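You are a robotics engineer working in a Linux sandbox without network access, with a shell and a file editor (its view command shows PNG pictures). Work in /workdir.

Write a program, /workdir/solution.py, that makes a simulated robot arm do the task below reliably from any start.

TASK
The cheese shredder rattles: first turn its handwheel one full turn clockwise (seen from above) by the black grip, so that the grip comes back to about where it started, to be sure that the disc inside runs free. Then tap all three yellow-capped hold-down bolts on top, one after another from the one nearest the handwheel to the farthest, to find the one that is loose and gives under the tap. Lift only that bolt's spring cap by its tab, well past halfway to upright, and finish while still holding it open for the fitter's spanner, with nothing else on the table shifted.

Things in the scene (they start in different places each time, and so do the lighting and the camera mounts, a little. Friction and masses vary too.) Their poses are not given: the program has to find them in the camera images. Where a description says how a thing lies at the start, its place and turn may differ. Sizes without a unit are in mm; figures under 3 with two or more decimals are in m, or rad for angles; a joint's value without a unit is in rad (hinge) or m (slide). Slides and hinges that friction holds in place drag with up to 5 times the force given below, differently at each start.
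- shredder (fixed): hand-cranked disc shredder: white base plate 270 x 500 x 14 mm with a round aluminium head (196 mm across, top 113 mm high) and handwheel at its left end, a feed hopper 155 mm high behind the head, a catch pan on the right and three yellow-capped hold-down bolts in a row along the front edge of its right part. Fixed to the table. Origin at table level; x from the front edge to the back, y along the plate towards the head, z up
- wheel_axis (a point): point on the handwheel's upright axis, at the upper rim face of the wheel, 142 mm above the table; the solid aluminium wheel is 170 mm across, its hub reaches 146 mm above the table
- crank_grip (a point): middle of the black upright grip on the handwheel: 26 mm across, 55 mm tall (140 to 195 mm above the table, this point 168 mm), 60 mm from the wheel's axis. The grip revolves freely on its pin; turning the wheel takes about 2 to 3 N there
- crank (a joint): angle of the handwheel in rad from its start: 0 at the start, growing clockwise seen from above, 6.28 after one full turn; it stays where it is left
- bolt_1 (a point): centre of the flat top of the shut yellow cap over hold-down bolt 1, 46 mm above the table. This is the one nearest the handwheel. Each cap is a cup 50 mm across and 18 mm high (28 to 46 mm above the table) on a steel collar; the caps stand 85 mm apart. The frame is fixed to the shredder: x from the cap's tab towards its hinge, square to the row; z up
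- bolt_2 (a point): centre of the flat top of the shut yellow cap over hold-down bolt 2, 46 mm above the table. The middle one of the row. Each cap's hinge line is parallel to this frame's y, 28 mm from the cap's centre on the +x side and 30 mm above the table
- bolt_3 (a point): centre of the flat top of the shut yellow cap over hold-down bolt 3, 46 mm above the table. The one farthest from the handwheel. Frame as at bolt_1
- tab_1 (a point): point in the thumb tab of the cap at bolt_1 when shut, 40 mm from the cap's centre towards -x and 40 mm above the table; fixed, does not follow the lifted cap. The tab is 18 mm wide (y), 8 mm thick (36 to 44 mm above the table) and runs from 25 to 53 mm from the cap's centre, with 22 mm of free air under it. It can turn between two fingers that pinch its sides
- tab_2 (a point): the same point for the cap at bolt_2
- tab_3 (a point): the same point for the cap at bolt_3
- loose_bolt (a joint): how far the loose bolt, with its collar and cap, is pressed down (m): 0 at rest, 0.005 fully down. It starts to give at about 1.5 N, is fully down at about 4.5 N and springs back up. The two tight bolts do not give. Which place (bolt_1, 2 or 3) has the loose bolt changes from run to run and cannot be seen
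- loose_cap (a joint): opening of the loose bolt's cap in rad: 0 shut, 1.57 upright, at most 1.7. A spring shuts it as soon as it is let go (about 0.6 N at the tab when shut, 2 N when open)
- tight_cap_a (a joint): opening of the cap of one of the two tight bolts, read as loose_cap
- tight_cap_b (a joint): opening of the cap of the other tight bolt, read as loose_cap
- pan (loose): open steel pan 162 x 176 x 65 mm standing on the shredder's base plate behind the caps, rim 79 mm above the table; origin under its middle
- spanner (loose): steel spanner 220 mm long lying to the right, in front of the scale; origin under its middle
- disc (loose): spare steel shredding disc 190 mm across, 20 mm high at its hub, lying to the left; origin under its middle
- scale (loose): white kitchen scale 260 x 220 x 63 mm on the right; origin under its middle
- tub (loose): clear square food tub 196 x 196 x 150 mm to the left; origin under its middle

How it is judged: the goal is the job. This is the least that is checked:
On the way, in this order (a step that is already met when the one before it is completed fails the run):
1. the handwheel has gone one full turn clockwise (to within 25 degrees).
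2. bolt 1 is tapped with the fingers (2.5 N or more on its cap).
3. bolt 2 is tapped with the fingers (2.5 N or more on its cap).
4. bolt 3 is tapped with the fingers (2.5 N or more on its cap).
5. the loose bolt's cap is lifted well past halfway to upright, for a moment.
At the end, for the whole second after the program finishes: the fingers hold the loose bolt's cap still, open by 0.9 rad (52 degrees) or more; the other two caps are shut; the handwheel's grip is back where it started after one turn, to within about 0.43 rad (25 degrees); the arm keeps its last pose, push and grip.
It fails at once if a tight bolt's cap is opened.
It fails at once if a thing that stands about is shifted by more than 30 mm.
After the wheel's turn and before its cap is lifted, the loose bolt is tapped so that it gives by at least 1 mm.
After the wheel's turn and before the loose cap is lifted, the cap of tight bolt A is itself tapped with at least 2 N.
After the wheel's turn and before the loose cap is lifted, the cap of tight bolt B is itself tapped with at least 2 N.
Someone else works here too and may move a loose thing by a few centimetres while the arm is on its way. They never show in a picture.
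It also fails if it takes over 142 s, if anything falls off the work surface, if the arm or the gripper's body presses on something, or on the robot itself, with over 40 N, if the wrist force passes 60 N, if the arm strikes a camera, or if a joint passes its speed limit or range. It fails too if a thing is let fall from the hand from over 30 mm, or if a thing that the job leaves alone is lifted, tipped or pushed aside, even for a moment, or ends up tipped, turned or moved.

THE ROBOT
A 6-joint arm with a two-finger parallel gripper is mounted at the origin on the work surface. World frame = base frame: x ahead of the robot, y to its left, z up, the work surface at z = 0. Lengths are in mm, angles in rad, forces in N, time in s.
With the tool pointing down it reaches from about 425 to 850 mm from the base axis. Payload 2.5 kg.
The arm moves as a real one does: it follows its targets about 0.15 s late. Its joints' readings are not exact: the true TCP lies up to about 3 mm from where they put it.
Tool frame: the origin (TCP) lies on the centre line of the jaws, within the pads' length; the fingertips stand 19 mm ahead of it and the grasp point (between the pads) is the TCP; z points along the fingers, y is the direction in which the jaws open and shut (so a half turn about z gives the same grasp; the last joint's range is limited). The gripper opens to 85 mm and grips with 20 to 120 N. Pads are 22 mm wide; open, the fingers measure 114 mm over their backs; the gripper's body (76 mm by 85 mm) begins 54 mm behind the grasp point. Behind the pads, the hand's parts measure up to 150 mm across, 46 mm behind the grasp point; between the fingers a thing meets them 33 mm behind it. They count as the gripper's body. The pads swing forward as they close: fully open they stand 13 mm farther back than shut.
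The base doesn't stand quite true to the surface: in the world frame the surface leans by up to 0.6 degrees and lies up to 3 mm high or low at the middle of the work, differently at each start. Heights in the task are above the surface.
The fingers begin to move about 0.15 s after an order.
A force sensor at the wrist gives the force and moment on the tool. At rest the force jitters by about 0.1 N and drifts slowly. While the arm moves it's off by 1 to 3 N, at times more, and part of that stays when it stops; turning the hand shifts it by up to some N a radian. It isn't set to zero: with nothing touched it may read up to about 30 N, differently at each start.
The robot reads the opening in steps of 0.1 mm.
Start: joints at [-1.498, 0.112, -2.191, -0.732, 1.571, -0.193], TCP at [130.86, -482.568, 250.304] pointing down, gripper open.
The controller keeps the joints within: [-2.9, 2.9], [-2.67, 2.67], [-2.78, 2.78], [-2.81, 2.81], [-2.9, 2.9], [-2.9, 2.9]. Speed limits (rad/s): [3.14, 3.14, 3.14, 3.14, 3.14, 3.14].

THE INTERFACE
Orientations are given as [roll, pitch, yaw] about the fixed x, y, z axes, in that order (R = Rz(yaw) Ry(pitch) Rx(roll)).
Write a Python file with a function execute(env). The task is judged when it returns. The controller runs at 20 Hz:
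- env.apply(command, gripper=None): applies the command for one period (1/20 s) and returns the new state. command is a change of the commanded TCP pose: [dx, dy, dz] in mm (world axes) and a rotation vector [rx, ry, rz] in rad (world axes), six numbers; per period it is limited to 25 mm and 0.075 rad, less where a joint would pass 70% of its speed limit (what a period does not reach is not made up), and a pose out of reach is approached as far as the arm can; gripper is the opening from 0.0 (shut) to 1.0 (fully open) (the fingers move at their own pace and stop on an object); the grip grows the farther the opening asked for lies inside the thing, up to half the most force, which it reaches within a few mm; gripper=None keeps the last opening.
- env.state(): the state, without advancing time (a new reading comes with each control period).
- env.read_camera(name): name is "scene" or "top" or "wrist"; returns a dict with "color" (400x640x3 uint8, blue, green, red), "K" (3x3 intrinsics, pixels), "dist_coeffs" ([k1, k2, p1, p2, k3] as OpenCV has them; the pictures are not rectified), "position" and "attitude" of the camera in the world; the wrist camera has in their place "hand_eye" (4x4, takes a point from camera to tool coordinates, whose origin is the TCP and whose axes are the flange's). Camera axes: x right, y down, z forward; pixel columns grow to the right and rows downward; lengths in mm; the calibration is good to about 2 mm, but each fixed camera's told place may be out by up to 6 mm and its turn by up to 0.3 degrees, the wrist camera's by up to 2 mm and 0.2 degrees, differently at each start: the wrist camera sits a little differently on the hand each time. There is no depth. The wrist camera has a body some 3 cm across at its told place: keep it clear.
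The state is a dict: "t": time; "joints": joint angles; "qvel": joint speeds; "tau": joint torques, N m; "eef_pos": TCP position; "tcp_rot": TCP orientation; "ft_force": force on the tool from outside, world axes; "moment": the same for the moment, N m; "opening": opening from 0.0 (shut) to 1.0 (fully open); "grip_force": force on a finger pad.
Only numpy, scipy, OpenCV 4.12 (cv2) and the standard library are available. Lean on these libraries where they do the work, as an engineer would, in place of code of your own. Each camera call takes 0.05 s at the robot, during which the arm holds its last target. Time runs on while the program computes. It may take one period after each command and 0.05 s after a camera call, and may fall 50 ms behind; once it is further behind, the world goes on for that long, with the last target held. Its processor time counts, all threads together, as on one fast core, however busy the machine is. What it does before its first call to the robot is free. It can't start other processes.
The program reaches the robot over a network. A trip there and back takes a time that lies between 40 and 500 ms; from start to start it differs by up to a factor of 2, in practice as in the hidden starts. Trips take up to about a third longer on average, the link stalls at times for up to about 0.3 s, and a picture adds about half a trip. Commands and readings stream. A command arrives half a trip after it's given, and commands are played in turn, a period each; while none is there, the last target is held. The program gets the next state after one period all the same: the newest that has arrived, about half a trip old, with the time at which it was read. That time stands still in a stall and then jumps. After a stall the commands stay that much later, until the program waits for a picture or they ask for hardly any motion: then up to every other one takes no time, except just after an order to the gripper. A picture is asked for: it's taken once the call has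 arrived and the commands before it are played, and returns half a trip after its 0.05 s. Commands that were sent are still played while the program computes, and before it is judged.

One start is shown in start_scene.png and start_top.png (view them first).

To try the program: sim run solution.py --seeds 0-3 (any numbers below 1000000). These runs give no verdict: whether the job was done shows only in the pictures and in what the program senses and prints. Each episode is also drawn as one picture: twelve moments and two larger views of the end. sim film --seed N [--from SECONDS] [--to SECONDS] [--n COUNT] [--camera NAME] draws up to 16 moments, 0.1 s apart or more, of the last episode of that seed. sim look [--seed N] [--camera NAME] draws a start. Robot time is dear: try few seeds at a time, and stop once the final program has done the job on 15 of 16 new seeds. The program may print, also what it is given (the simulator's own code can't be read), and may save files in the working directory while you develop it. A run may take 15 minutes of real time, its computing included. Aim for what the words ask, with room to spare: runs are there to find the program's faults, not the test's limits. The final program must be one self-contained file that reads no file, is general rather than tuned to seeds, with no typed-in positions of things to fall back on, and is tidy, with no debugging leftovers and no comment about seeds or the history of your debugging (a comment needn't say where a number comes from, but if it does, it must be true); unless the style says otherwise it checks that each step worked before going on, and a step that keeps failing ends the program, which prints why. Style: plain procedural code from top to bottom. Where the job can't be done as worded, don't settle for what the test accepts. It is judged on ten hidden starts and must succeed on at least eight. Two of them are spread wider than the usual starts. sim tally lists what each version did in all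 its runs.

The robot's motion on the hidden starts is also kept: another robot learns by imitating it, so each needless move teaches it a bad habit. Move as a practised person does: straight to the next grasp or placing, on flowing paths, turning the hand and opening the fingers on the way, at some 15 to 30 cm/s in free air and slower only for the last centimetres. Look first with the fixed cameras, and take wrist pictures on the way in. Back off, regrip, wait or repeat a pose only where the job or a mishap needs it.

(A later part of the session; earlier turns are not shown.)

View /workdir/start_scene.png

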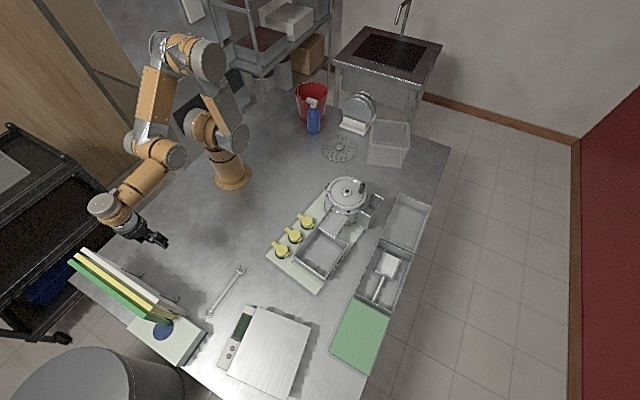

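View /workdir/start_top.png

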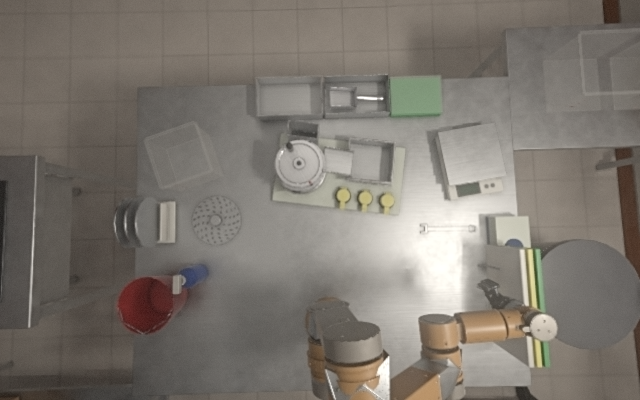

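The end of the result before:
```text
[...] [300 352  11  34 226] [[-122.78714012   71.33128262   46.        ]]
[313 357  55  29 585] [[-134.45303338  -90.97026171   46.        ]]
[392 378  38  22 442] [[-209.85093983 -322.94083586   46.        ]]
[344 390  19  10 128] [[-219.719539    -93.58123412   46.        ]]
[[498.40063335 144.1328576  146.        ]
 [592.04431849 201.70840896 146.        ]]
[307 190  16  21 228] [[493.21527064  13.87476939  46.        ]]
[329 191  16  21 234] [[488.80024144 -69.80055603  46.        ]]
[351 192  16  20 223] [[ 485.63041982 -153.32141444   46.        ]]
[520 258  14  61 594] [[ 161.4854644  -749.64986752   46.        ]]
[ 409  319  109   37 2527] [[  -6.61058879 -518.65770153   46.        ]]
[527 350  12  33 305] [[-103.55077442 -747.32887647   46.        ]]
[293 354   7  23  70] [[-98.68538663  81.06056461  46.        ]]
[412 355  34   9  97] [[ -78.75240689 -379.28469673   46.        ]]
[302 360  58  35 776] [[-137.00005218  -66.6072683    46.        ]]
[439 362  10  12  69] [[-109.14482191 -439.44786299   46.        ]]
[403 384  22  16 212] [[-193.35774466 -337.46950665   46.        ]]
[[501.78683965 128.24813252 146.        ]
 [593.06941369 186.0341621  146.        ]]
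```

```bash
cd /workdir; cat > probe1.py <<'E'
import numpy as np, cv2, pickle, time, os
from scipy.spatial.transform import Rotation as Rot
def back(c,uv,z):
    R=Rot.from_euler('xyz',c['attitude']).as_matrix()
    n=cv2.undistortPoints(np.float64(uv).reshape(-1,1,2),c['K'],c['dist_coeffs']).reshape(-1,2)
    d=np.c_[n,np.ones(len(n))]@R.T
    return c['position']+d*((z-c['position'][2])/d[:,2])[:,None]
def execute(env):
    s=env.state(); log=[]; pics=[]
    c=env.read_camera('top'); pics.append(('top',c,env.state()))
    im=c['color'].astype(np.float32)
    y=(np.minimum(im[...,1],im[...,2])-im[...,0])/(im.max(2)+10)
    n,l,st,ce=cv2.connectedComponentsWithStats((y>0.2).astype(np.uint8))
    P=[back(c,ce[i],46)[0] for i in range(1,n) if 150<st[i,4]<300]
    P=np.array(sorted([p for p in P if p[0]>350 and abs(p[1])<400],key=lambda p:-p[1])); print(P)
    ey=P[0]-P[2]; ey/=np.linalg.norm(ey); ex=np.array([ey[1],-ey[0],0]); yaw=np.arctan2(ex[1],ex[0])
    P=P+ex*6
    cur=np.r_[s['eef_pos'],s['tcp_rot'][2]]
    def step(p,g=None):
        d=p-cur; cur[:]=p
        s=env.apply([d[0],d[1],d[2],0,0,d[3]],g); log.append((cur.copy(),s)); return s
    def move(p,T,g=None,polar=False):
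        a=cur.copy(); p=np.array(p,float); N=int(T*20)
        for i in range(1,N+1):
            u=i/N; u=u*u*(3-2*u); q=a+(p-a)*u
            if polar:
                r=np.hypot(*a[:2])*(1-u)+np.hypot(*p[:2])*u; t=np.arctan2(a[1],a[0])*(1-u)+np.arctan2(p[1],p[0])*u
                q[:2]=r*np.cos(t),r*np.sin(t)
            step(q,g)
    def wait(n):
        for i in range(n): step(cur.copy())
    def pic():
        c=env.read_camera('wrist'); pics.append(('wrist',c,env.state(),len(log)))
    hub=P[0]+ex*90+ey*172
    move([hub[0],hub[1],290,yaw],4,0.65,True); pic(); wait(15); pic()
    move([hub[0]-30,hub[1]-30,245,yaw],1); wait(15); pic()
    move([P[0][0],P[0][1]+20,245,yaw],1.5,0.0); wait(15); pic()
    move([P[0][0],P[0][1],130,yaw],1.5,0.0); wait(15); pic()
    for k in range(3):
        move([P[k][0],P[k][1],85,yaw],1); move([P[k][0],P[k][1],74,yaw],.5); wait(15); pic()
        f0=np.mean([l[1]['ft_force'][2] for l in log[-4:]])
        while cur[2]>50:
            s=step(cur+[0,0,-0.15,0])
            if s['ft_force'][2]-f0>7: break
        wait(15)
        move([P[k][0],P[k][1],85,yaw],.6)
    pickle.dump((log,pics),open('d/p1_%d.pkl'%os.getpid(),'wb'))
E
sim run probe1.py --seeds 0-1; ls d pics
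```

```text
seed 0: ran (42.02 s)
  peaks (forces smoothed over 0.04 s; joint_speed as a share of its limit): {'wrist_N': 54.25, 'joint_speed': 0.2}
  printed:
    [[ 493.21527064   13.87476939   46.        ]
     [ 488.80024144  -69.80055603   46.        ]
     [ 485.63041982 -153.32141444   46.        ]]
seed 1: ran (43.66 s)
  peaks (forces smoothed over 0.04 s; joint_speed as a share of its limit): {'wrist_N': 30.63, 'joint_speed': 0.19}
  printed:
    [[ 447.05829532  -45.61386379   46.        ]
     [ 465.47423895 -127.21199482   46.        ]
     [ 483.22927348 -207.88676138   46.        ]]
seed 0 drawn, picture: /workdir/pics/film_4_0.png
seed 1 drawn, picture: /workdir/pics/film_4_1.png
2 run
d:
p0_0_862.pkl
p0_1_861.pkl
p1_1803.pkl
p1_1804.pkl

pics:
film_4_0.png
film_4_1.png
look_1.png
look_10.png
look_11.png
look_12.png
look_2.png
look_3.png
look_4.png
look_5.png
look_6.png
look_7.png
look_8.png
look_9.png
```

```bash
cd /workdir; python3 -c "import matplotlib; print(matplotlib.__version__)"; python3 -c "
import pickle,cv2,glob,numpy as np
np.set_printoptions(precision=2,suppress=True,linewidth=200)
r=[]
for f in sorted(glob.glob('d/p1*')):
    log,pics=pickle.load(open(f,'rb'))
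    r.append(np.hstack([pics[i][1]['color'] for i in (2,3,4)]))
    r.append(np.hstack([pics[i][1]['color'] for i in (5,6,7)]))
    print(f)
    for p in pics[1:]: print('pic',p[3],p[2]['t'],log[p[3]-1][1]['t'],log[p[3]-1][0],p[2]['eef_pos'],p[2]['tcp_rot']*57.3,p[2]['ft_force'])
    for i,(c,s) in enumerate(log):
        if (i<110 and i%5==0) or (i>270 and i%3==0 and i<520): print(i,round(s['t'],2),c[:3],s['eef_pos'],s['ft_force'],round(s['opening'],3))
cv2.imwrite('a.png',np.vstack(r))
"
```

View /workdir/a.png

View /workdir/pics/film_4_0.png

```text
d/p1_1803.pkl
pic 80 5.325 4.5333 [596.91 181.35 290.    -0.05] [597.07 179.89 291.01] [180.01   0.01  -2.64] [ -0.85   4.02 -10.21]
pic 95 6.8333 6.0583 [596.91 181.35 290.    -0.05] [596.99 180.34 291.07] [-180.01   -0.     -2.6 ] [ -1.04   4.09 -10.09]
pic 130 9.35 8.5833 [566.91 151.35 245.    -0.05] [567.   150.35 246.15] [-180.01   -0.01   -2.6 ] [ -0.77   4.22 -10.05]
pic 175 12.35 11.6 [499.21  33.6  245.    -0.05] [499.28  32.61 246.07] [-180.01    0.     -2.6 ] [ -0.67   4.35 -10.24]
pic 220 15.325 14.575 [499.21  13.6  130.    -0.05] [499.29  12.57 131.07] [-180.01   -0.     -2.6 ] [ -0.96   4.16 -10.11]
pic 265 18.3417 17.575 [499.21  13.6   74.    -0.05] [499.27  12.53  75.02] [-180.01    0.     -2.61] [ -0.91   4.02 -10.12]
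pic 400 25.8583 25.0833 [494.79 -70.07  74.    -0.05] [494.96 -71.1   75.21] [180.01  -0.02  -2.6 ] [ -0.9    4.34 -10.02]
pic 543 33.7667 33.0083 [ 491.62 -153.59   74.     -0.05] [ 491.77 -154.63   75.19] [180.01  -0.01  -2.6 ] [-0.82  4.32 -9.92]
0 0.59 [ 131.16 -481.52  249.25] [ 130.8  -481.59  249.26] [  3.04   6.15 -10.2 ] 1.0
5 0.85 [ 143.68 -479.97  249.89] [ 130.81 -481.59  249.27] [  3.11   6.03 -10.12] 1.0
10 1.09 [ 172.2  -475.2   251.33] [ 130.8  -481.59  249.27] [  3.15   6.12 -10.12] 1.0
15 1.32 [ 214.21 -465.03  253.47] [ 135.38 -481.65  250.67] [  1.94   5.98 -10.48] 0.72
20 1.6 [ 266.68 -446.76  256.18] [ 160.31 -478.75  252.49] [ 2.58  6.77 -9.88] 0.651
25 1.83 [ 325.99 -417.88  259.35] [ 194.61 -471.39  253.71] [  2.43   6.23 -10.17] 0.651
30 2.07 [ 387.86 -376.75  262.85] [ 237.64 -458.74  255.88] [  3.57   6.03 -10.46] 0.651
35 2.35 [ 447.74 -323.02  266.57] [ 295.22 -435.15  258.72] [  1.98   6.1  -10.7 ] 0.651
40 2.57 [ 501.27 -257.99  270.38] [ 347.93 -405.83  261.49] [ 1.62  5.42 -9.6 ] 0.651
45 2.83 [ 544.95 -184.6   274.17] [ 413.52 -356.74  265.12] [  1.63   6.79 -10.15] 0.651
50 3.06 [ 576.68 -107.04  277.81] [ 465.68 -304.46  268.37] [ 1.3  5.7 -8.6] 0.651
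55 3.34 [596.12 -30.29 281.19] [ 522.32 -226.74  272.48] [  1.06   4.08 -10.87] 0.651
60 3.59 [604.71  40.57 284.19] [ 560.72 -150.93  276.03] [ -0.21   5.73 -10.11] 0.651
65 3.84 [605.38 100.84 286.69] [586.8  -73.1  279.38] [ 1.17  5.54 -9.56] 0.651
70 4.09 [601.9  146.49 288.57] [600.78  -0.4  282.31] [ 0.06  3.88 -9.79] 0.651
75 4.31 [598.11 174.16 289.7 ] [605.39  57.92 284.64] [ -0.31   4.96 -10.51] 0.651
80 5.38 [596.91 181.35 290.  ] [597.07 179.92 291.02] [ -0.89   4.1  -10.15] 0.651
85 5.58 [596.91 181.35 290.  ] [597.01 180.17 291.03] [ -0.92   4.01 -10.11] 0.651
90 5.87 [596.91 181.35 290.  ] [596.98 180.33 291.07] [ -0.89   4.   -10.1 ] 0.651
95 6.87 [596.69 181.13 289.67] [596.98 180.34 291.06] [ -0.9    4.02 -10.19] 0.651
100 7.13 [590.43 174.87 280.28] [596.97 180.35 291.07] [ -0.95   4.   -10.22] 0.651
105 7.38 [579.67 164.1  264.14] [596.97 180.36 291.06] [ -0.83   3.9  -10.15] 0.651
273 18.79 [499.21  13.6   72.65] [499.27  12.54  75.02] [ -0.86   4.02 -10.14] 0.0
276 18.94 [499.21  13.6   72.2 ] [499.27  12.55  74.97] [ -0.82   4.04 -10.06] 0.0
279 19.09 [499.21  13.6   71.75] [499.21  12.55  74.55] [ -1.01   3.91 -10.29] 0.0
282 19.19 [499.21  13.6   71.3 ] [499.2   12.56  74.27] [ -1.06   4.2  -10.08] 0.0
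285 19.38 [499.21  13.6   70.85] [499.29  12.53  73.76] [ -0.98   4.17 -10.15] 0.0
288 19.53 [499.21  13.6   70.4 ] [499.28  12.65  73.32] [ -0.98   4.14 -10.14] 0.0
291 19.67 [499.21  13.6   69.95] [499.29  12.66  72.93] [ -0.95   4.38 -10.16] 0.0
294 19.82 [499.21  13.6   69.5 ] [499.29  12.67  72.45] [ -0.98   4.2  -10.04] 0.0
297 19.97 [499.21  13.6   69.05] [499.29  12.66  72.04] [-0.79  4.06 -9.86] 0.0
300 20.11 [499.21  13.6   68.6 ] [499.28  12.66  71.61] [-0.63  4.09 -9.97] 0.0
303 20.29 [499.21  13.6   68.15] [499.29  12.66  71.06] [-0.8   4.25 -9.92] 0.0
306 20.43 [499.21  13.6   67.7 ] [499.29  12.65  70.64] [-0.8   4.24 -9.92] 0.0
309 20.53 [499.21  13.6   67.25] [499.28  12.67  70.34] [-0.7   4.22 -9.97] 0.0
312 20.74 [499.21  13.6   66.8 ] [499.29  12.66  69.73] [ -0.95   4.21 -10.21] 0.0
315 20.88 [499.21  13.6   66.35] [499.27  12.66  69.3 ] [-0.75  4.17 -9.95] 0.0
318 21.04 [499.21  13.6   65.9 ] [499.27  12.67  68.82] [-0.93  4.24 -9.96] 0.0
321 21.13 [499.21  13.6   65.45] [499.29  12.66  68.56] [ -0.77   4.4  -10.  ] 0.0
324 21.32 [499.21  13.6   65.  ] [499.3   12.65  68.02] [-1.66  4.35 -8.6 ] 0.0
327 21.48 [499.21  13.6   64.55] [499.32  12.66  67.9 ] [-6.53  4.94 -1.95] 0.0
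330 21.62 [499.21  13.6   64.55] [499.33  12.67  67.8 ] [-11.43   5.47   4.34] 0.0
333 21.79 [499.21  13.6   64.55] [499.36  12.67  67.7 ] [-16.82   6.16  11.29] 0.0
336 21.94 [499.21  13.6   64.55] [499.38  12.65  67.61] [-21.67   6.62  17.65] 0.0
339 22.08 [499.21  13.6   64.55] [499.38  12.64  67.52] [-25.9    6.94  23.02] 0.0
342 22.22 [499.21  13.6   64.55] [499.38  12.65  67.5 ] [-26.78   7.02  23.91] 0.0
345 22.35 [499.21  13.6   67.75] [499.38  12.65  67.51] [-26.88   7.19  23.88] 0.0
348 22.54 [499.21  13.6   74.77] [499.39  12.64  67.5 ] [-26.81   6.95  23.88] 0.0
351 22.69 [499.21  13.6   81.8 ] [499.39  12.64  67.51] [-26.9    7.07  23.9 ] 0.0
354 22.82 [499.21  13.6   85.  ] [499.38  12.64  67.51] [-26.86   7.26  23.78] 0.0
357 22.96 [498.94   8.52  85.  ] [499.34  12.67  68.03] [-3.41  4.79 -8.85] 0.0
360 23.14 [498.26  -4.47  85.  ] [499.91  12.5   75.81] [-1.01  4.43 -9.92] 0.0
363 23.29 [497.33 -21.98  85.  ] [499.81  12.62  83.02] [-0.89  4.47 -9.78] 0.0
366 23.44 [496.35 -40.62  85.  ] [499.62  12.57  86.04] [ -0.92   4.97 -10.08] 0.0
369 23.58 [495.48 -57.    85.  ] [498.91   7.58  85.84] [ -0.19   4.55 -10.04] 0.0
372 23.72 [494.92 -67.73  85.  ] [498.2   -1.47  85.58] [-1.38  4.75 -9.34] 0.0
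375 23.88 [494.79 -70.07  84.69] [497.2  -18.71  85.49] [ -0.77   4.4  -10.01] 0.0
378 24.03 [494.79 -70.07  81.13] [496.26 -38.23  85.74] [ -1.77   4.59 -10.61] 0.0
381 24.06 [494.79 -70.07  76.38] [496.02 -41.2   85.73] [ -1.25   4.78 -10.96] 0.0
384 24.34 [494.79 -70.07  74.  ] [495.29 -67.2   86.67] [-1.01  3.63 -9.44] 0.0
387 24.48 [494.79 -70.07  74.  ] [495.25 -70.69  86.8 ] [ -1.03   4.15 -10.05] 0.0
390 24.62 [494.79 -70.07  74.  ] [495.09 -70.81  86.28] [-0.78  4.59 -9.73] 0.0
393 24.77 [494.79 -70.07  74.  ] [494.7  -70.66  82.98] [-1.29  4.21 -9.8 ] 0.0
396 24.93 [494.79 -70.07  74.  ] [494.63 -70.89  78.01] [ -1.     4.56 -10.16] 0.0
399 25.08 [494.79 -70.07  74.  ] [494.55 -70.96  75.08] [ -0.86   4.34 -10.48] 0.0
402 26.0 [494.79 -70.07  73.55] [494.89 -71.08  75.07] [ -0.92   4.23 -10.05] 0.0
405 26.16 [494.79 -70.07  73.1 ] [494.86 -71.05  75.  ] [ -0.84   4.18 -10.17] 0.0
408 26.3 [494.79 -70.07  72.65] [494.87 -71.07  75.01] [ -0.82   4.29 -10.13] 0.0
411 26.46 [494.79 -70.07  72.2 ] [494.88 -71.06  74.92] [-0.88  4.28 -9.92] 0.0
414 26.6 [494.79 -70.07  71.75] [494.81 -71.05  74.5 ] [-1.04  4.25 -9.87] 0.0
417 26.76 [494.79 -70.07  71.3 ] [494.76 -71.01  74.11] [ -0.94   4.03 -10.17] 0.0
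420 26.91 [494.79 -70.07  70.85] [494.71 -71.01  73.69] [ -0.98   4.33 -10.15] 0.0
423 26.92 [494.79 -70.07  70.4 ] [494.71 -71.01  73.66] [ -0.92   4.26 -10.09] 0.0
426 27.21 [494.79 -70.07  69.95] [494.87 -71.06  72.88] [ -1.03   4.18 -10.05] 0.0
429 27.32 [494.79 -70.07  69.5 ] [494.84 -71.06  72.57] [ -0.67   4.39 -10.06] 0.0
432 27.49 [494.79 -70.07  69.05] [494.9  -71.07  72.48] [-0.74  4.38 -9.88] 0.0
435 27.66 [494.79 -70.07  68.6 ] [494.87 -71.05  72.01] [ -0.82   4.38 -10.01] 0.0
438 27.81 [494.79 -70.07  68.15] [494.86 -71.06  71.54] [-0.71  4.33 -9.92] 0.0
441 27.94 [494.79 -70.07  67.7 ] [494.87 -71.06  71.15] [ -0.95   4.06 -10.05] 0.0
444 28.11 [494.79 -70.07  67.25] [494.88 -71.07  70.66] [ -0.92   4.23 -10.09] 0.0
447 28.26 [494.79 -70.07  66.8 ] [494.86 -71.06  70.2 ] [ -1.13   4.36 -10.18] 0.0
450 28.38 [494.79 -70.07  66.35] [494.87 -71.06  69.83] [-0.8   4.26 -9.94] 0.0
453 28.42 [494.79 -70.07  65.9 ] [494.87 -71.07  69.73] [-1.12  4.3  -9.77] 0.0
456 28.67 [494.79 -70.07  65.45] [494.87 -71.06  68.99] [ -0.69   4.25 -10.04] 0.0
459 28.83 [494.79 -70.07  65.  ] [494.87 -71.06  68.48] [ -0.79   4.19 -10.09] 0.0
462 29.0 [494.79 -70.07  64.55] [494.86 -71.05  68.04] [-0.64  4.28 -9.86] 0.0
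465 29.14 [494.79 -70.07  64.1 ] [494.88 -71.06  67.72] [-0.63  4.18 -9.88] 0.0
468 29.31 [494.79 -70.07  63.65] [494.91 -71.07  67.47] [-4.71  5.48 -4.35] 0.0
471 29.42 [494.79 -70.07  63.35] [494.93 -71.09  67.4 ] [-8.06  6.35  0.62] 0.0
474 29.6 [494.79 -70.07  63.35] [494.92 -71.1   67.25] [-13.69   8.12   7.82] 0.0
477 29.76 [494.79 -70.07  63.35] [494.94 -71.14  67.16] [-18.41   9.63  14.42] 0.0
480 29.89 [494.79 -70.07  63.35] [494.97 -71.15  67.09] [-22.43  10.71  19.67] 0.0
483 30.05 [494.79 -70.07  63.35] [494.96 -71.17  66.97] [-27.24  12.22  26.1 ] 0.0
486 30.15 [494.79 -70.07  63.78] [494.97 -71.19  66.91] [-30.41  12.88  30.29] 0.0
489 30.32 [494.79 -70.07  68.96] [494.98 -71.19  66.87] [-32.52  13.6   32.9 ] 0.0
492 30.51 [494.79 -70.07  76.86] [494.97 -71.19  66.85] [-32.63  13.65  32.91] 0.0
495 30.63 [494.79 -70.07  83.4 ] [494.98 -71.2   66.87] [-32.64  13.57  33.03] 0.0
498 30.79 [494.77 -70.68  85.  ] [494.98 -71.2   66.86] [-32.58  13.72  33.02] 0.0
501 30.95 [494.46 -78.76  85.  ] [494.88 -71.32  67.89] [ -0.85   3.58 -10.07] 0.0
504 31.08 [493.9 -93.6  85. ] [495.38 -71.66  74.25] [-0.76  3.91 -9.97] 0.0
507 31.24 [ 493.21 -111.83   85.  ] [495.31 -71.58  82.44] [ -0.56   4.64 -10.24] 0.0
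510 31.41 [ 492.52 -130.06   85.  ] [495.15 -71.64  86.02] [-0.81  4.64 -9.83] 0.0
513 31.54 [ 491.95 -144.91   85.  ] [493.83 -76.29  85.43] [-0.81  4.92 -9.64] 0.0
516 31.7 [ 491.65 -152.99   85.  ] [493.9  -90.12  86.2 ] [ -0.99   4.87 -10.  ] 0.0
519 31.82 [ 491.62 -153.59   83.86] [ 493.85 -103.64   86.83] [ 0.18  4.87 -9.78] 0.0
d/p1_1804.pkl
pic 80 4.8333 4.325 [503.34 143.15 290.     0.22] [503.54 141.46 293.43] [-180.01    0.     12.53] [ 1.55 -2.23 -2.51]
pic 95 6.0833 5.5833 [503.34 143.15 290.     0.22] [503.46 141.84 293.45] [-180.01    0.     12.57] [ 1.57 -2.36 -2.45]
pic 130 8.3417 7.8333 [473.34 113.15 245.     0.22] [473.48 111.83 248.52] [-180.01   -0.     12.57] [ 1.68 -2.26 -2.36]
pic 175 11.1 10.6 [452.91 -24.31 245.     0.22] [453.06 -25.62 248.51] [180.01  -0.    12.57] [ 1.62 -2.14 -2.49]
pic 220 13.8583 13.35 [452.91 -44.31 130.     0.22] [453.07 -45.59 133.51] [180.01  -0.    12.58] [ 1.61 -2.15 -2.49]
pic 265 16.6083 16.0917 [452.91 -44.31  74.     0.22] [452.99 -45.66  77.43] [-180.01    0.01   12.56] [ 1.36 -2.23 -2.53]
pic 463 27.05 26.5167 [ 471.33 -125.91   74.      0.22] [ 471.52 -127.27   77.61] [180.    -0.01  12.57] [ 1.47 -2.21 -2.38]
pic 629 35.8833 35.3417 [ 489.09 -206.58   74.      0.22] [ 489.25 -207.93   77.59] [180.01  -0.01  12.57] [ 1.57 -2.17 -2.27]
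0 0.35 [ 131.09 -481.17  246.83] [ 130.74 -481.28  246.84] [ 0.89 -5.65 -2.51] 1.0
5 0.63 [ 143.01 -478.16  247.5 ] [ 130.73 -481.28  246.84] [ 0.88 -5.61 -2.65] 1.0
10 0.88 [ 169.93 -470.2   249.03] [ 132.75 -480.98  247.46] [ 0.26 -5.66 -2.82] 0.83
15 1.12 [ 208.89 -455.65  251.3 ] [ 147.54 -478.32  250.82] [-0.   -5.98 -2.9 ] 0.651
20 1.37 [ 256.46 -432.58  254.17] [ 177.09 -469.26  252.95] [ 1.49 -5.15 -1.75] 0.651
25 1.6 [ 308.74 -399.38  257.53] [ 214.81 -454.6   255.21] [ 0.19 -3.82 -3.88] 0.651
30 1.88 [ 361.51 -355.34  261.24] [ 268.1  -427.44  258.41] [ 1.32 -4.47 -0.87] 0.651
35 2.12 [ 410.65 -301.01  265.18] [ 320.71 -391.92  261.81] [ 0.87 -3.46 -2.47] 0.651
40 2.38 [ 452.58 -238.25  269.21] [ 374.61 -343.85  265.68] [ 2.17 -4.32 -1.75] 0.651
45 2.62 [ 484.76 -170.12  273.23] [ 419.24 -291.21  269.35] [ 2.21 -3.89 -1.23] 0.651
50 2.88 [ 506.06 -100.5   277.09] [ 459.43 -227.28  273.35] [ 1.68 -3.08 -2.93] 0.651
55 3.12 [516.9  -33.52 280.67] [ 489.59 -158.61  277.3 ] [ 2.2  -4.62 -1.6 ] 0.651
60 3.38 [519.1   26.85 283.85] [508.85 -89.19 281.07] [ 1.66 -3.9  -3.4 ] 0.651
65 3.62 [515.55  77.21 286.49] [517.75 -25.25 284.44] [ 2.41 -3.3  -3.94] 0.651
70 3.88 [509.67 114.78 288.48] [518.78  35.62 287.6 ] [ 1.21 -2.31 -3.92] 0.651
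75 4.13 [504.78 137.32 289.69] [514.32  85.24 290.19] [ 1.95 -1.85 -2.35] 0.651
80 4.88 [503.34 143.15 290.  ] [503.54 141.52 293.46] [ 1.56 -2.33 -2.63] 0.651
85 5.13 [503.34 143.15 290.  ] [503.5  141.69 293.47] [ 1.67 -2.26 -2.48] 0.651
90 5.39 [503.34 143.15 290.  ] [503.47 141.8  293.46] [ 1.49 -2.28 -2.56] 0.651
95 6.13 [503.12 142.93 289.67] [503.47 141.83 293.48] [ 1.62 -2.26 -2.46] 0.651
100 6.37 [496.86 136.67 280.28] [503.46 141.83 293.45] [ 1.48 -2.42 -2.52] 0.651
105 6.63 [486.1  125.91 264.14] [502.48 141.43 292.5 ] [ 1.79 -2.07 -2.02] 0.651
273 17.05 [452.91 -44.31  72.65] [453.01 -45.69  77.41] [ 1.39 -2.24 -2.44] 0.0
276 17.21 [452.91 -44.31  72.2 ] [453.08 -45.72  77.03] [ 1.29 -2.06 -2.53] 0.0
279 17.36 [452.91 -44.31  71.75] [453.07 -45.7   76.57] [ 1.48 -2.36 -2.58] 0.0
282 17.49 [452.91 -44.31  71.3 ] [453.05 -45.69  76.17] [ 1.58 -2.27 -2.5 ] 0.0
285 17.65 [452.91 -44.31  70.85] [453.05 -45.69  75.7 ] [ 1.33 -2.27 -2.52] 0.0
288 17.8 [452.91 -44.31  70.4 ] [453.03 -45.7   75.26] [ 1.34 -2.15 -2.56] 0.0
291 17.95 [452.91 -44.31  69.95] [453.06 -45.59  74.83] [ 1.46 -2.09 -2.49] 0.0
294 18.11 [452.91 -44.31  69.5 ] [453.05 -45.58  74.35] [ 1.58 -2.06 -2.45] 0.0
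297 18.25 [452.91 -44.31  69.05] [453.06 -45.58  73.93] [ 1.58 -2.3  -2.24] 0.0
300 18.41 [452.91 -44.31  68.6 ] [453.06 -45.57  73.45] [ 1.64 -2.41 -2.38] 0.0
303 18.56 [452.91 -44.31  68.15] [453.06 -45.58  73.01] [ 1.36 -2.4  -2.45] 0.0
306 18.71 [452.91 -44.31  67.7 ] [453.05 -45.57  72.56] [ 1.48 -2.49 -2.41] 0.0
309 18.86 [452.91 -44.31  67.25] [453.05 -45.58  72.1 ] [ 1.47 -2.32 -2.31] 0.0
312 19.01 [452.91 -44.31  66.8 ] [453.06 -45.58  71.66] [ 1.49 -2.38 -2.38] 0.0
315 19.16 [452.91 -44.31  66.35] [453.05 -45.58  71.2 ] [ 1.38 -2.52 -2.48] 0.0
318 19.29 [452.91 -44.31  65.9 ] [453.04 -45.59  70.8 ] [ 1.64 -2.34 -2.61] 0.0
321 19.46 [452.91 -44.31  65.45] [453.05 -45.58  70.31] [ 1.69 -2.44 -2.42] 0.0
324 19.62 [452.91 -44.31  65.  ] [453.06 -45.58  69.83] [ 1.42 -2.35 -2.41] 0.0
327 19.76 [452.91 -44.31  64.55] [453.05 -45.58  69.39] [ 1.6  -2.43 -2.39] 0.0
330 19.9 [452.91 -44.31  64.1 ] [453.05 -45.58  68.98] [ 1.42 -2.34 -2.57] 0.0
333 20.07 [452.91 -44.31  63.65] [453.06 -45.58  68.48] [ 1.22 -2.45 -2.3 ] 0.0
336 20.2 [452.91 -44.31  63.2 ] [453.06 -45.58  68.09] [ 1.47 -2.16 -2.29] 0.0
339 20.33 [452.91 -44.31  62.75] [453.06 -45.59  67.68] [ 1.48 -2.38 -2.54] 0.0
342 20.51 [452.91 -44.31  62.3 ] [453.05 -45.58  67.15] [ 1.67 -2.25 -2.48] 0.0
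345 20.66 [452.91 -44.31  61.85] [453.06 -45.59  66.71] [ 1.45 -2.53 -2.46] 0.0
348 20.82 [452.91 -44.31  61.4 ] [453.05 -45.59  66.23] [ 1.46 -2.5  -2.41] 0.0
351 20.96 [452.91 -44.31  60.95] [453.04 -45.57  65.8 ] [ 1.45 -2.37 -2.55] 0.0
354 21.11 [452.91 -44.31  60.5 ] [453.05 -45.58  65.36] [ 1.2  -2.29 -1.82] 0.0
357 21.23 [452.91 -44.31  60.05] [453.05 -45.58  65.05] [ 0.4  -2.11 -0.86] 0.0
360 21.42 [452.91 -44.31  59.6 ] [453.05 -45.59  64.48] [ 0.35 -1.99 -0.24] 0.0
363 21.56 [452.91 -44.31  59.15] [453.06 -45.59  64.04] [ 0.08 -2.06 -0.07] 0.0
366 21.72 [452.91 -44.31  58.7 ] [453.06 -45.6   63.57] [-0.06 -2.02  0.37] 0.0
369 21.87 [452.91 -44.31  58.25] [453.05 -45.6   63.11] [-0.31 -2.06  0.67] 0.0
372 22.01 [452.91 -44.31  57.8 ] [453.05 -45.59  62.68] [-0.34 -1.81  0.58] 0.0
375 22.15 [452.91 -44.31  57.35] [453.05 -45.59  62.25] [-0.53 -1.77  0.95] 0.0
378 22.31 [452.91 -44.31  56.9 ] [453.05 -45.59  61.78] [-0.61 -1.84  1.18] 0.0
381 22.46 [452.91 -44.31  56.45] [453.03 -45.59  61.32] [-0.76 -1.84  1.55] 0.0
384 22.61 [452.91 -44.31  56.  ] [453.02 -45.58  60.86] [-0.98 -1.69  1.96] 0.0
387 22.76 [452.91 -44.31  55.55] [453.03 -45.6   60.42] [-1.27 -1.7   2.26] 0.0
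390 22.91 [452.91 -44.31  55.1 ] [453.05 -45.61  60.11] [-3.15 -1.11  5.41] 0.0
393 23.07 [452.91 -44.31  55.1 ] [453.06 -45.62  59.93] [-6.22 -0.26 10.18] 0.0
396 23.19 [452.91 -44.31  55.1 ] [453.08 -45.64  59.81] [-8.54  0.13 14.01] 0.0
399 23.36 [452.91 -44.31  55.1 ] [453.1  -45.67  59.65] [-11.33   0.87  18.39] 0.0
402 23.51 [452.91 -44.31  55.1 ] [453.09 -45.66  59.63] [-11.67   0.88  18.9 ] 0.0
405 23.66 [452.91 -44.31  55.1 ] [453.1  -45.67  59.63] [-11.7    0.7   18.87] 0.0
408 23.81 [452.91 -44.31  59.77] [453.09 -45.66  59.63] [-11.69   0.87  18.93] 0.0
411 23.93 [452.91 -44.31  70.05] [453.11 -45.67  59.65] [-11.74   0.87  18.8 ] 0.0
414 24.11 [452.91 -44.31  80.33] [453.1  -45.66  59.64] [-11.49   0.91  18.29] 0.0
417 24.25 [452.91 -44.31  85.  ] [453.12 -45.63  62.27] [-0.83 -1.62  0.71] 0.0
420 24.41 [454.03 -49.27  85.  ] [453.54 -45.81  72.99] [ 1.69 -2.03 -2.95] 0.0
423 24.53 [456.89 -61.93  85.  ] [453.79 -45.89  81.93] [ 1.94 -2.1  -3.13] 0.0
426 24.71 [460.75 -79.01  85.  ] [453.6  -46.01  88.24] [ 1.67 -1.61 -2.47] 0.0
429 24.86 [464.85 -97.18  85.  ] [453.26 -50.7   87.62] [ 1.62 -1.69 -2.56] 0.0
432 25.0 [ 468.45 -113.16   85.  ] [456.61 -62.51  88.36] [ 2.16 -2.36 -2.88] 0.0
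435 25.15 [ 470.81 -123.62   85.  ] [460.86 -79.35  89.1 ] [ 2.36 -1.58 -2.29] 0.0
438 25.3 [ 471.33 -125.91   84.69] [464.73 -97.22  88.76] [ 1.79 -1.98 -2.17] 0.0
441 25.47 [ 471.33 -125.91   81.13] [ 468.55 -114.59   88.52] [ 1.39 -2.94 -2.34] 0.0
444 25.61 [ 471.33 -125.91   76.38] [ 470.66 -124.08   88.47] [ 1.78 -2.39 -2.5 ] 0.0
447 25.76 [ 471.33 -125.91   74.  ] [ 471.25 -126.74   87.81] [ 1.63 -2.27 -2.3 ] 0.0
450 25.9 [ 471.33 -125.91   74.  ] [ 471.08 -126.74   84.37] [ 1.86 -1.94 -2.41] 0.0
453 26.07 [ 471.33 -125.91   74.  ] [ 471.11 -126.88   79.37] [ 2.3  -2.42 -2.3 ] 0.0
456 26.19 [ 471.33 -125.91   74.  ] [ 471.13 -126.99   77.4 ] [ 1.41 -2.27 -2.7 ] 0.0
459 26.36 [ 471.33 -125.91   74.  ] [ 471.48 -127.19   77.54] [ 1.6  -2.21 -2.58] 0.0
462 26.52 [ 471.33 -125.91   74.  ] [ 471.53 -127.23   77.6 ] [ 1.58 -2.18 -2.47] 0.0
465 27.18 [ 471.33 -125.91   73.55] [ 471.45 -127.22   77.45] [ 1.44 -2.31 -2.55] 0.0
468 27.35 [ 471.33 -125.91   73.1 ] [ 471.45 -127.23   77.43] [ 1.5  -2.35 -2.33] 0.0
471 27.5 [ 471.33 -125.91   72.65] [ 471.47 -127.22   77.37] [ 1.46 -2.33 -2.36] 0.0
474 27.64 [ 471.33 -125.91   72.2 ] [ 471.4  -127.19   76.96] [ 1.63 -2.31 -2.7 ] 0.0
477 27.79 [ 471.33 -125.91   71.75] [ 471.35 -127.18   76.51] [ 1.42 -2.32 -2.3 ] 0.0
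480 27.94 [ 471.33 -125.91   71.3 ] [ 471.42 -127.21   76.12] [ 1.6  -2.23 -2.36] 0.0
483 28.07 [ 471.33 -125.91   70.85] [ 471.45 -127.22   75.73] [ 1.7  -2.24 -2.43] 0.0
486 28.24 [ 471.33 -125.91   70.4 ] [ 471.46 -127.22   75.25] [ 1.63 -2.28 -2.44] 0.0
489 28.35 [ 471.33 -125.91   69.95] [ 471.46 -127.24   74.93] [ 1.74 -2.31 -2.48] 0.0
492 28.54 [ 471.33 -125.91   69.5 ] [ 471.46 -127.23   74.35] [ 1.67 -2.59 -2.3 ] 0.0
495 28.69 [ 471.33 -125.91   69.05] [ 471.46 -127.23   73.9 ] [ 1.55 -2.4  -2.45] 0.0
498 28.83 [ 471.33 -125.91   68.6 ] [ 471.45 -127.23   73.48] [ 1.64 -2.23 -2.45] 0.0
501 28.96 [ 471.33 -125.91   68.15] [ 471.45 -127.23   73.1 ] [ 1.64 -2.34 -2.38] 0.0
504 29.15 [ 471.33 -125.91   67.7 ] [ 471.45 -127.22   72.53] [ 1.68 -2.16 -2.54] 0.0
507 29.29 [ 471.33 -125.91   67.25] [ 471.45 -127.23   72.1 ] [ 1.49 -2.35 -2.47] 0.0
510 29.44 [ 471.33 -125.91   66.8 ] [ 471.47 -127.23   71.66] [ 1.55 -2.15 -2.44] 0.0
513 29.58 [ 471.33 -125.91   66.35] [ 471.45 -127.22   71.22] [ 1.7  -2.32 -2.43] 0.0
516 29.75 [ 471.33 -125.91   65.9 ] [ 471.45 -127.22   70.72] [ 1.64 -2.25 -2.28] 0.0
519 29.89 [ 471.33 -125.91   65.45] [ 471.47 -127.22   70.31] [ 1.7  -2.29 -2.29] 0.0
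Traceback (most recent call last):
  File "<string>", line 1, in <module>
    import matplotlib; print(matplotlib.__version__)
    ^^^^^^^^^^^^^^^^^
ModuleNotFoundError: No module named 'matplotlib'
```

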